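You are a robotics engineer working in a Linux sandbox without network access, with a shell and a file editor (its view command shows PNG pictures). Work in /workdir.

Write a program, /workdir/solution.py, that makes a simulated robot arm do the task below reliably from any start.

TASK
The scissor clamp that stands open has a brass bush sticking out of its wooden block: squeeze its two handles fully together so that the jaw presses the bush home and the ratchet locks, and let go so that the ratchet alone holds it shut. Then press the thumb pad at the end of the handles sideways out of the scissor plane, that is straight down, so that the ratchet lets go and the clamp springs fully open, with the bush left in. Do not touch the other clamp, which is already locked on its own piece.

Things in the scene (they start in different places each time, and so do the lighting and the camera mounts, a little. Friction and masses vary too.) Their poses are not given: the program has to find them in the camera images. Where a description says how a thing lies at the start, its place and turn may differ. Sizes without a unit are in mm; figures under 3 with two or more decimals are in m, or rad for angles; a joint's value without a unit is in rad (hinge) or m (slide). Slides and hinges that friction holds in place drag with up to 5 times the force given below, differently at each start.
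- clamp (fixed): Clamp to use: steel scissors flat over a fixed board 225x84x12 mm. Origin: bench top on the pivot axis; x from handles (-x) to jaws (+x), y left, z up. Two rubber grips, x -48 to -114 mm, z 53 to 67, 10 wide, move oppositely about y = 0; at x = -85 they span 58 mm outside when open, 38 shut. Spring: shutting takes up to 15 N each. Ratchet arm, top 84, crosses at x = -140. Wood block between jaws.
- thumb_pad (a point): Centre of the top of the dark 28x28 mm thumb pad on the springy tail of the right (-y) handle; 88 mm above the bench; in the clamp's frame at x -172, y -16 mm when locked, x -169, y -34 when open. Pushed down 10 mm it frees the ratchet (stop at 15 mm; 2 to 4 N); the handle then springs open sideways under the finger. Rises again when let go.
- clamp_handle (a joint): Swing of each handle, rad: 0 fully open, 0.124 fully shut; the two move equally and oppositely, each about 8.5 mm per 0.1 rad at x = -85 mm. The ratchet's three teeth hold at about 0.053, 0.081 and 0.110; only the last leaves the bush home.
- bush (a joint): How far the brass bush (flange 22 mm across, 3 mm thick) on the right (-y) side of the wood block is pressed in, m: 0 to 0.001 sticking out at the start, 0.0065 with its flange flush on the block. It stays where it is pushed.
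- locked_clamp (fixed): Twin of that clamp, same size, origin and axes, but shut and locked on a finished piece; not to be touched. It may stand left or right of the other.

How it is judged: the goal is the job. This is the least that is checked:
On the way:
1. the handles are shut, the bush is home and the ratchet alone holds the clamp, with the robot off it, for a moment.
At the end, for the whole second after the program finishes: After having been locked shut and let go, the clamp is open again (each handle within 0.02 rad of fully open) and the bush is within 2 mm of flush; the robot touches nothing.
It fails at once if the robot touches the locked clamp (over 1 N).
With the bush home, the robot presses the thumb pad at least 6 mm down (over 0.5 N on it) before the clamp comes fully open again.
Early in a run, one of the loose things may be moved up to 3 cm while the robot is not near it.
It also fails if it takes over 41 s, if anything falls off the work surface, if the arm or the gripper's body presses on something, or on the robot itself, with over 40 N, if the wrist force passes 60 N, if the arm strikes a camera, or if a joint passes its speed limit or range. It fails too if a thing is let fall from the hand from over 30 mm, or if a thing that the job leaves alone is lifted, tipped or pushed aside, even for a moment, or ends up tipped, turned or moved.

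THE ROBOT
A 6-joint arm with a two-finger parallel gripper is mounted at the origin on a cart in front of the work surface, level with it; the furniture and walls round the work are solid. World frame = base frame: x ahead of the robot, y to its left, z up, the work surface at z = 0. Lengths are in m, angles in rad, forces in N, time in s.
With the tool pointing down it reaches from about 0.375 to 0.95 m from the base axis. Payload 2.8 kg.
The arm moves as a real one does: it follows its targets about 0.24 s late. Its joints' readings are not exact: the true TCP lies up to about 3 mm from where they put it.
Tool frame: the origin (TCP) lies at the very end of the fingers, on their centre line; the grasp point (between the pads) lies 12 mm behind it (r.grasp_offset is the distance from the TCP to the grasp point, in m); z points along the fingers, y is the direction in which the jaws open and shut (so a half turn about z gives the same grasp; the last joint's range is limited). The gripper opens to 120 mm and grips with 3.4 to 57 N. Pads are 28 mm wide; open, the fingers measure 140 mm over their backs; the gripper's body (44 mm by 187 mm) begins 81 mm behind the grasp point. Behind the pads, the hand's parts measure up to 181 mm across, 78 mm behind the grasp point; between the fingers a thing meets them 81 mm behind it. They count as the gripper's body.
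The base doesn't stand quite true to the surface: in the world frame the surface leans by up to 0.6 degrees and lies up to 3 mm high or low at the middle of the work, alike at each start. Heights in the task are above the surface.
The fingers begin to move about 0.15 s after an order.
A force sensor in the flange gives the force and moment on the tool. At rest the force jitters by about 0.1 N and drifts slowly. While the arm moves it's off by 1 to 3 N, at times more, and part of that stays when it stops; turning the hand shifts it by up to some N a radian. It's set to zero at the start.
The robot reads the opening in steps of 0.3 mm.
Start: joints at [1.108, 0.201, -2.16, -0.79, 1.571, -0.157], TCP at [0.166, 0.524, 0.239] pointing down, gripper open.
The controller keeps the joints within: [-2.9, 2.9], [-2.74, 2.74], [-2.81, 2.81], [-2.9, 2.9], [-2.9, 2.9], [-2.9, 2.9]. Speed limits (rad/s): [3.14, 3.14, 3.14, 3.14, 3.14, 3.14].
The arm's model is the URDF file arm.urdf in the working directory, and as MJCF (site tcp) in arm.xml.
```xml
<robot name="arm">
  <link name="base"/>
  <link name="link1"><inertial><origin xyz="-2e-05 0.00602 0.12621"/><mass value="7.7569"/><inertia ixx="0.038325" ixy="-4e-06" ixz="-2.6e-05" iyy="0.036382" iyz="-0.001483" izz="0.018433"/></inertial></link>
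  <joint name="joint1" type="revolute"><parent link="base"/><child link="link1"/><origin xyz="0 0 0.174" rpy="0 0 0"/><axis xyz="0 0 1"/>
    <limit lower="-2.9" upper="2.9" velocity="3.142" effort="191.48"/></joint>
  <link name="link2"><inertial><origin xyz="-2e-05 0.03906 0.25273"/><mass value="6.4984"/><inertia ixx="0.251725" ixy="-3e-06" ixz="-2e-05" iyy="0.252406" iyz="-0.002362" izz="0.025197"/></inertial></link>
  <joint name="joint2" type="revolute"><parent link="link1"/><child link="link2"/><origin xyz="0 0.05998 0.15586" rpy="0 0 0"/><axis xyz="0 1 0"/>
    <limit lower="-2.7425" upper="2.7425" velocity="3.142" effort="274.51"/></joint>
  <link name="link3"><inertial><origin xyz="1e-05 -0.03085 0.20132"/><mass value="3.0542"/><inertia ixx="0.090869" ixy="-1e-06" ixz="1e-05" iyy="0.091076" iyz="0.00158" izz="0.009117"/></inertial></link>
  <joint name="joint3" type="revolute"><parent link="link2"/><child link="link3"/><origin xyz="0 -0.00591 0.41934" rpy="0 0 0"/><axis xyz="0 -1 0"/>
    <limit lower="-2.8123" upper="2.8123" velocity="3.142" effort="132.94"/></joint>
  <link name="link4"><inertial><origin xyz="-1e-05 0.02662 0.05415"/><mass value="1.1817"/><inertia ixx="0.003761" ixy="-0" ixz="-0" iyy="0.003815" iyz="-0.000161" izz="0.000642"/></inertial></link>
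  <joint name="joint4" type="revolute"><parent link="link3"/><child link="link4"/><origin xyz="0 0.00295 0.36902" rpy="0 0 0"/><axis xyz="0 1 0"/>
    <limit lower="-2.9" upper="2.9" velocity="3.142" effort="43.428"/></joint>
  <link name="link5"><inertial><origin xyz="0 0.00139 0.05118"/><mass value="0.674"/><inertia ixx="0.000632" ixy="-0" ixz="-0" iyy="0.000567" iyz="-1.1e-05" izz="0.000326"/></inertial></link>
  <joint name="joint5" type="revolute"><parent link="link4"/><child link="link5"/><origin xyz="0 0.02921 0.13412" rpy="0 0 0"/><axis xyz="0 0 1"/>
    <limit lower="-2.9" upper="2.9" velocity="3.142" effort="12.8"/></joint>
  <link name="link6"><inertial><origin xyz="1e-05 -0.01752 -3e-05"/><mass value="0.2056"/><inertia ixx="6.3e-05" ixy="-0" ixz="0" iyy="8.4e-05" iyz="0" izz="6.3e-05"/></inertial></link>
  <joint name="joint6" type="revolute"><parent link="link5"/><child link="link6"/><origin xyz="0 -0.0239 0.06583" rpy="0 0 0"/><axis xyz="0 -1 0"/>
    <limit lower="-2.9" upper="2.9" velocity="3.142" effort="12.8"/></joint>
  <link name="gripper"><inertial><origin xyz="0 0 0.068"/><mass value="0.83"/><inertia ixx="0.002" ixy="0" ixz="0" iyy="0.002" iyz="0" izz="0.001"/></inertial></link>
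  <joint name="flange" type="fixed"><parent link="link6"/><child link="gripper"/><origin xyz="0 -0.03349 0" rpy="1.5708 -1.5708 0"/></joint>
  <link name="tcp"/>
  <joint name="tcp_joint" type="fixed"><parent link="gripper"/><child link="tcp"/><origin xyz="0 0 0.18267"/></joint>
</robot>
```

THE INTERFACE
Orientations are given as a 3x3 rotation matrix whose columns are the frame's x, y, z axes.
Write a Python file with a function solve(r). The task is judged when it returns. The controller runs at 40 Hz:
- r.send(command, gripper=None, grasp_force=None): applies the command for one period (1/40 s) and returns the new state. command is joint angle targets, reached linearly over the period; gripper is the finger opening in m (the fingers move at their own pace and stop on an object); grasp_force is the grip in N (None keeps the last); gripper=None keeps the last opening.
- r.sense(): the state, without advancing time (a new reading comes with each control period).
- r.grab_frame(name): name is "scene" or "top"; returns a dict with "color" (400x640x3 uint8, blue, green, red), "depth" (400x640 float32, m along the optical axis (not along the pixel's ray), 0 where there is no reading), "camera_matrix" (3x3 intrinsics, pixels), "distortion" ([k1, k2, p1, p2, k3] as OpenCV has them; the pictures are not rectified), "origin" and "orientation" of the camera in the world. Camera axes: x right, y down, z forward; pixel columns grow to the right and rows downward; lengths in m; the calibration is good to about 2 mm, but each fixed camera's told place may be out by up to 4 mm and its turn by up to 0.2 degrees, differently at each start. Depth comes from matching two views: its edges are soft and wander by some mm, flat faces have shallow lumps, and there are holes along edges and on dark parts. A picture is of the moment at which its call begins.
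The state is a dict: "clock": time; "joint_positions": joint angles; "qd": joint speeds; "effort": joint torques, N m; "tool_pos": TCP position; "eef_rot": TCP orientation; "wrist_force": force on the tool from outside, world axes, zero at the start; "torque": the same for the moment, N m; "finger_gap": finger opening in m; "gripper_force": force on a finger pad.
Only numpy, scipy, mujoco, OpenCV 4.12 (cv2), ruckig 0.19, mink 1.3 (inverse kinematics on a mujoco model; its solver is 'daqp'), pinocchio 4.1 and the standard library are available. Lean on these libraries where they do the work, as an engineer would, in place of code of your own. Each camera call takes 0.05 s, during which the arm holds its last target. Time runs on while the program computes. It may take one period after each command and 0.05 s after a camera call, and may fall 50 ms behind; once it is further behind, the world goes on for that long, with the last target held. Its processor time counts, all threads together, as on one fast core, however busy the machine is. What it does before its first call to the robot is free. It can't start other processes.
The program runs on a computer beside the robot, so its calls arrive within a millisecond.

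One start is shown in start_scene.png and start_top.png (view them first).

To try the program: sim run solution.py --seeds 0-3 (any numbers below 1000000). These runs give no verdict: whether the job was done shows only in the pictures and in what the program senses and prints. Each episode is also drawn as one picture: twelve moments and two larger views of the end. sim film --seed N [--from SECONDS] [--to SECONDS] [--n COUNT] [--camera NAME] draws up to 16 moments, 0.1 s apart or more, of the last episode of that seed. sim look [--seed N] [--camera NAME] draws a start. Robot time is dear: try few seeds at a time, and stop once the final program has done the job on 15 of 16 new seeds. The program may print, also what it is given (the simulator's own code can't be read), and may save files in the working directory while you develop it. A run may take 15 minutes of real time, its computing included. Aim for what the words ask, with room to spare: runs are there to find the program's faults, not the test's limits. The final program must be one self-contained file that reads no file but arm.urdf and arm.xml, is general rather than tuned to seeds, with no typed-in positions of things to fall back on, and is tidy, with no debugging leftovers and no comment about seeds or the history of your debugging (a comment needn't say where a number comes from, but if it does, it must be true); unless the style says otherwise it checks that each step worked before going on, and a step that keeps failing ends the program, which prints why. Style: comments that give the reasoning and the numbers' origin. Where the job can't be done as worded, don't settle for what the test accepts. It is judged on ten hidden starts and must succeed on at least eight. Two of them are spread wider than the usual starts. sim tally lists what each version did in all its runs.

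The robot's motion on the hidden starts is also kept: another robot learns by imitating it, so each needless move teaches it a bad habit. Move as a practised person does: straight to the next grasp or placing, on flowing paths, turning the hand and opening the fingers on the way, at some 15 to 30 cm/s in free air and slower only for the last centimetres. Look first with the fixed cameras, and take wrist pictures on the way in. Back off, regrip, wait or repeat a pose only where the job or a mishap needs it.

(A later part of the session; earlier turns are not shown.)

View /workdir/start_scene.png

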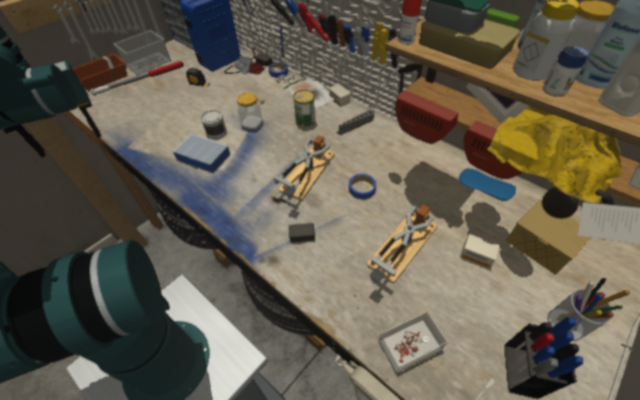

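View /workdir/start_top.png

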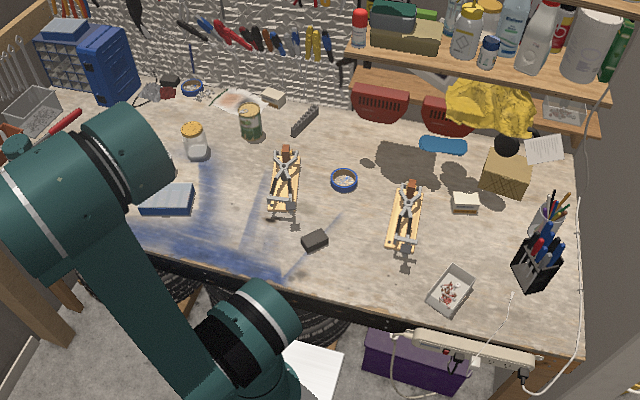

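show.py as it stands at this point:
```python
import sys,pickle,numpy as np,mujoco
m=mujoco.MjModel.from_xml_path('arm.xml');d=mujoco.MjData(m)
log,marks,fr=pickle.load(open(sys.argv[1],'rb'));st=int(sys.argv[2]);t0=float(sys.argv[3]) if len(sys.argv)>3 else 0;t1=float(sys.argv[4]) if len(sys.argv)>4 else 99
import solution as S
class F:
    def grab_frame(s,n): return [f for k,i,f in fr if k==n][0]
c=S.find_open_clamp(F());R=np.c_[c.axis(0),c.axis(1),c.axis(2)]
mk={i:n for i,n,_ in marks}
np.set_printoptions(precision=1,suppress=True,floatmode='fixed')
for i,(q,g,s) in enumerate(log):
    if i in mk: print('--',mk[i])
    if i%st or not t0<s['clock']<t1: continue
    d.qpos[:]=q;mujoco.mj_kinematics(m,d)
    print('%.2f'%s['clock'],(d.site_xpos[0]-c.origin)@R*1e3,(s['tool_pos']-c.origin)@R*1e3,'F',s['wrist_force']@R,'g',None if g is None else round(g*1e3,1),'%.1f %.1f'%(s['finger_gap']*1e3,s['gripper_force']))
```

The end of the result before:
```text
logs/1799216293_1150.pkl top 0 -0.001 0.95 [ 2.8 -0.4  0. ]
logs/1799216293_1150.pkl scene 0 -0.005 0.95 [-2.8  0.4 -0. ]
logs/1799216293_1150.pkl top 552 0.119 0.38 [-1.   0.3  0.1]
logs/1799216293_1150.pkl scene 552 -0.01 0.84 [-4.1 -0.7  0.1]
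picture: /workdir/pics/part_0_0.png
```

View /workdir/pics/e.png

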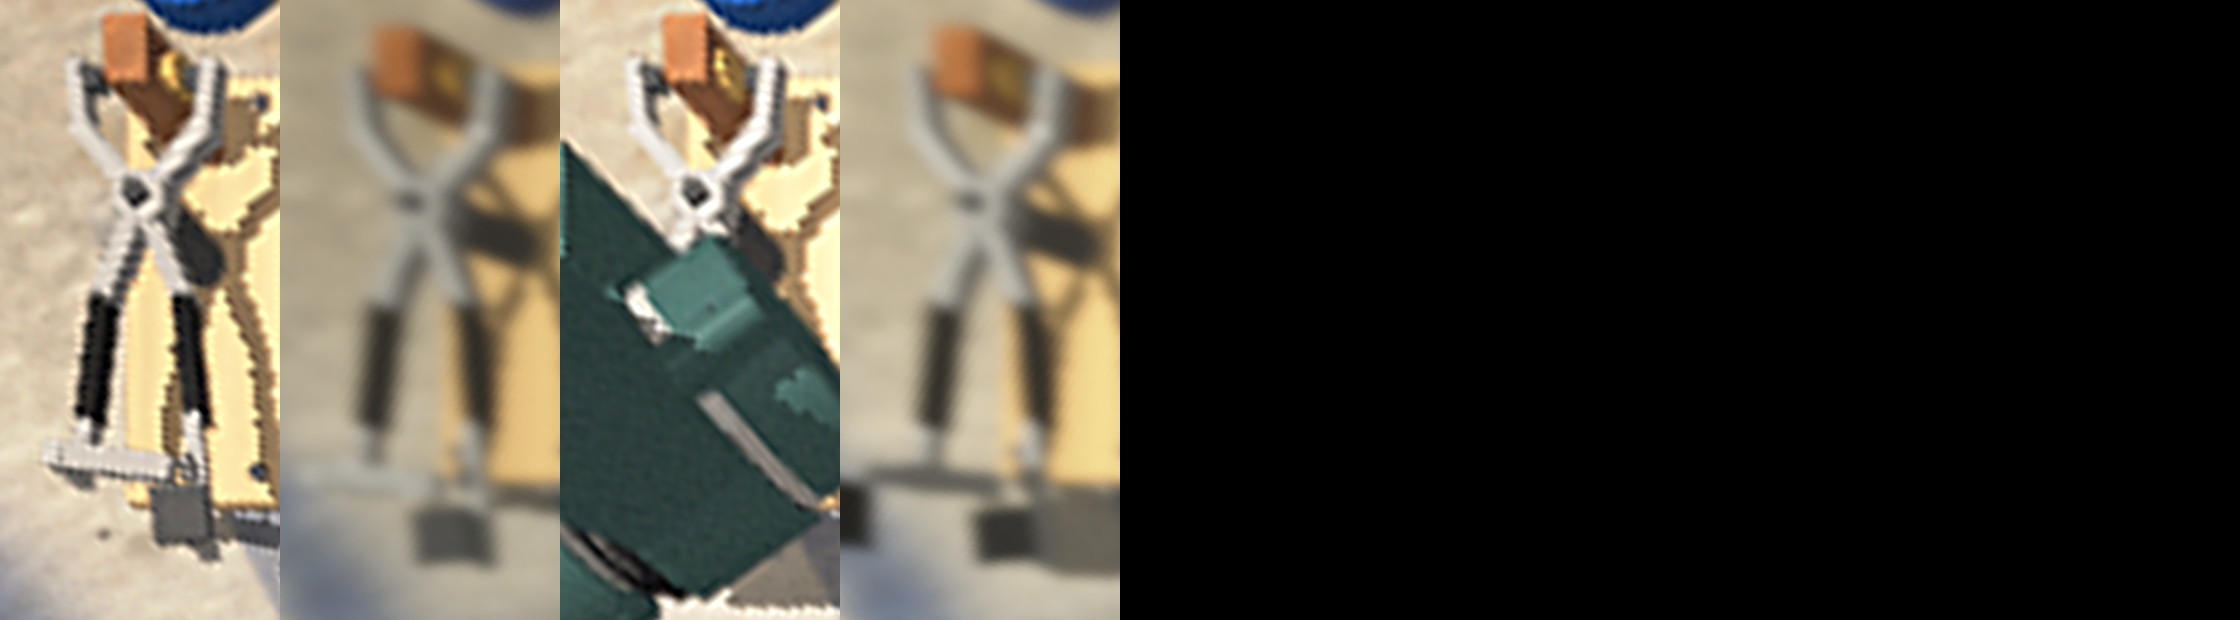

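```bash
cd /workdir; sim film --seed 0 --from 11.9 --to 13.7 --n 4; python -c "
import cv2;a=cv2.imread('pics/part_0_0.png');print(a.shape)"; python show.py logs/* 1 11.35 12.6;  python show.py logs/* 1 13.3 13.7
```

View /workdir/pics/part_0_0.png

```text
picture: /workdir/pics/part_1_0.png
(900, 1200, 3)
-- go
-- settle
-- close
-- open
-- hop
-- press
11.36 [-172.0  -19.2   85.1] [-172.0  -19.2   87.9] F [ 8.4 -7.0  0.2] g None 0.6 0.0
11.38 [-172.0  -19.2   84.8] [-172.0  -19.2   87.6] F [ 8.4 -7.0  0.4] g None 0.6 0.0
11.41 [-172.0  -19.2   84.5] [-172.0  -19.2   87.3] F [ 8.9 -7.0  0.2] g None 0.6 0.0
11.43 [-172.0  -19.2   84.2] [-172.0  -19.2   87.0] F [ 8.8 -6.6  0.1] g None 0.6 0.0
11.46 [-172.0  -19.2   83.9] [-172.0  -19.2   86.7] F [ 9.2 -6.8  0.2] g None 0.6 0.0
11.48 [-172.0  -19.2   83.6] [-172.0  -19.1   86.4] F [ 8.1 -7.2  1.2] g None 0.6 0.7
11.51 [-172.0  -19.2   83.3] [-172.1  -19.1   86.1] F [ 7.5 -7.5  1.8] g None 0.6 1.0
11.53 [-172.0  -19.2   83.0] [-172.2  -19.1   85.9] F [ 6.5 -8.0  3.7] g None 0.6 1.4
11.56 [-172.0  -19.2   82.7] [-172.3  -19.1   85.5] F [ 5.9 -8.1  4.0] g None 0.6 1.7
11.58 [-172.0  -19.2   82.4] [-172.5  -19.1   85.2] F [ 5.7 -7.9  3.8] g None 0.6 1.8
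11.61 [-172.0  -19.2   82.1] [-172.7  -19.1   84.8] F [ 4.8 -8.2  4.6] g None 0.6 2.0
11.63 [-172.0  -19.2   81.8] [-172.9  -19.1   84.4] F [ 4.3 -8.5  5.2] g None 0.6 2.1
11.66 [-172.0  -19.2   81.5] [-173.0  -19.1   84.0] F [ 3.9 -8.5  5.4] g None 0.6 2.3
11.68 [-172.0  -19.2   81.2] [-173.0  -19.1   83.7] F [ 4.5 -8.0  5.0] g None 0.6 2.1
11.71 [-172.0  -19.2   80.9] [-172.9  -19.0   83.5] F [ 4.8 -7.9  4.9] g None 0.6 2.1
11.73 [-172.0  -19.2   80.6] [-172.8  -19.0   83.3] F [ 5.1 -7.9  5.0] g None 0.6 2.2
11.76 [-172.0  -19.2   80.3] [-172.8  -19.0   83.0] F [ 4.5 -8.1  5.2] g None 0.6 2.2
11.78 [-172.0  -19.2   80.0] [-172.9  -19.0   82.6] F [ 4.8 -7.8  4.9] g None 0.6 2.2
11.81 [-172.0  -19.2   79.7] [-173.0  -18.9   82.3] F [ 4.3 -7.7  4.8] g None 0.6 2.3
11.83 [-172.0  -19.2   79.4] [-173.0  -18.9   82.0] F [ 4.3 -7.7  4.7] g None 0.6 2.3
11.86 [-172.0  -19.2   79.1] [-173.0  -18.9   81.7] F [ 4.2 -7.6  5.1] g None 0.6 2.3
11.88 [-172.0  -19.2   78.8] [-173.0  -18.9   81.4] F [ 4.4 -7.8  4.9] g None 0.6 2.3
11.91 [-172.0  -19.2   78.5] [-173.0  -18.9   81.1] F [ 4.6 -7.5  5.2] g None 0.6 2.3
11.93 [-172.0  -19.2   78.2] [-173.0  -18.9   80.8] F [ 4.8 -7.3  5.1] g None 0.6 2.3
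11.96 [-172.0  -19.2   77.9] [-173.0  -18.9   80.5] F [ 4.7 -7.3  4.9] g None 0.6 2.3
11.98 [-172.0  -19.2   77.6] [-173.0  -18.9   80.2] F [ 4.5 -7.4  4.9] g None 0.6 2.3
12.01 [-172.0  -19.2   77.3] [-173.0  -18.9   79.9] F [ 4.4 -7.8  4.5] g None 0.6 2.3
12.03 [-172.0  -19.2   77.0] [-172.9  -18.9   79.6] F [ 5.9 -7.4  3.1] g None 0.6 1.6
12.06 [-172.0  -19.2   76.7] [-172.8  -18.9   79.3] F [ 5.4 -7.0  3.9] g None 0.6 1.9
12.08 [-172.0  -19.2   76.4] [-172.9  -19.0   79.0] F [ 4.9 -7.3  4.7] g None 0.6 2.0
12.11 [-172.0  -19.2   76.1] [-173.0  -19.0   78.7] F [ 4.9 -7.5  4.8] g None 0.6 2.0
12.13 [-172.0  -19.2   75.8] [-173.1  -19.1   78.3] F [ 4.1 -8.0  4.6] g None 0.6 2.2
12.16 [-172.0  -19.2   75.5] [-172.5  -19.9   77.9] F [ 7.6 -8.9  1.9] g None 0.6 1.1
12.18 [-172.0  -19.2   75.2] [-172.0  -20.1   77.7] F [ 8.0 -8.0  1.5] g None 0.6 1.0
12.21 [-172.0  -19.2   74.9] [-171.3  -20.3   77.6] F [ 10.1 -10.2   2.7] g None 0.6 1.1
12.23 [-172.0  -19.2   74.6] [-171.6  -19.8   77.5] F [ 9.0 -7.9  2.9] g None 0.6 1.0
12.26 [-172.0  -19.2   74.3] [-171.8  -19.6   77.2] F [ 8.7 -7.1  2.4] g None 0.6 0.9
12.28 [-172.0  -19.2   74.0] [-171.8  -19.6   76.9] F [ 8.2 -7.8  2.7] g None 0.6 1.1
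12.31 [-172.0  -19.2   73.7] [-171.9  -19.7   76.5] F [ 8.0 -7.7  3.0] g None 0.6 1.3
12.33 [-172.0  -19.2   73.4] [-172.0  -19.7   76.1] F [ 8.2 -7.3  3.2] g None 0.6 1.2
12.36 [-172.0  -19.2   73.1] [-172.1  -19.7   75.8] F [ 8.0 -7.6  3.0] g None 0.6 1.3
12.38 [-172.0  -19.2   72.8] [-172.2  -19.7   75.5] F [ 7.2 -8.0  3.7] g None 0.6 1.4
12.41 [-172.0  -19.2   72.5] [-172.3  -19.8   75.1] F [ 6.8 -8.1  3.2] g None 0.6 1.5
12.43 [-172.0  -19.2   72.2] [-172.4  -19.8   74.7] F [ 7.1 -7.8  3.3] g None 0.6 1.5
12.46 [-172.0  -19.2   71.9] [-172.4  -19.8   74.4] F [ 6.9 -7.9  3.3] g None 0.6 1.5
12.48 [-172.0  -19.2   71.6] [-172.5  -19.8   74.1] F [ 6.7 -8.2  5.0] g None 0.6 2.2
12.51 [-172.0  -19.2   71.3] [-172.5  -19.7   73.9] F [ 5.5 -8.5  6.8] g None 0.6 3.2
12.53 [-172.0  -19.2   71.0] [-172.5  -19.7   73.7] F [ 4.5 -9.0  8.5] g None 0.6 4.0
12.56 [-172.0  -19.2   71.0] [-172.5  -19.6   73.6] F [ 3.3 -9.8 10.2] g None 0.6 4.8
12.58 [-172.0  -19.2   71.0] [-172.5  -19.6   73.4] F [  2.4 -10.3  12.1] g None 0.6 5.8
-- lift
-- go
-- settle
-- close
-- open
-- hop
-- press
-- lift
13.31 [-172.0  -19.2   80.9] [-172.8  -18.3   72.3] F [ -4.6 -11.8  22.9] g None 0.6 11.1
13.33 [-172.0  -19.2   83.6] [-172.8  -18.3   72.3] F [ -4.8 -11.8  22.8] g None 0.6 11.0
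13.36 [-172.0  -19.2   86.6] [-172.8  -18.3   72.4] F [ -4.5 -11.6  22.2] g None 0.6 10.9
13.38 [-172.0  -19.2   89.8] [-172.8  -18.5   72.6] F [ -3.3 -11.2  19.6] g None 0.6 9.7
13.41 [-172.0  -19.2   93.2] [-172.6  -18.9   73.0] F [ -1.1 -10.9  15.2] g None 0.6 7.5
13.43 [-172.0  -19.2   96.8] [-172.5  -19.4   73.7] F [  2.3 -10.0   9.3] g None 0.6 4.5
13.46 [-172.0  -19.2  100.4] [-172.5  -19.8   74.4] F [ 7.0 -7.6  1.9] g None 0.6 1.3
13.48 [-172.0  -19.2  104.1] [-172.2  -19.9   75.8] F [ 9.1 -6.7  0.6] g None 0.6 0.9
13.51 [-172.0  -19.2  107.9] [-171.9  -19.8   77.9] F [10.6 -6.5  0.9] g None 0.6 0.7
13.53 [-172.0  -19.2  111.6] [-171.9  -19.6   80.3] F [10.1 -5.9  0.3] g None 0.6 0.5
13.56 [-172.0  -19.2  115.2] [-172.2  -19.6   82.6] F [ 9.7 -6.8  0.3] g None 0.6 0.4
13.58 [-172.0  -19.2  118.8] [-172.5  -19.6   85.1] F [ 9.6 -6.7 -0.1] g None 0.6 0.2
13.61 [-172.0  -19.2  122.2] [-172.7  -19.8   87.7] F [ 8.9 -6.7 -0.8] g None 0.6 0.0
13.63 [-172.0  -19.2  125.4] [-172.8  -19.9   90.6] F [ 8.8 -7.5 -1.2] g None 0.6 0.0
13.66 [-172.0  -19.2  128.4] [-172.9  -19.9   93.7] F [ 8.9 -6.8 -0.4] g None 0.6 0.0
13.68 [-172.0  -19.2  131.1] [-173.0  -20.0   96.9] F [ 9.3 -6.4 -0.1] g None 0.6 0.0
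```

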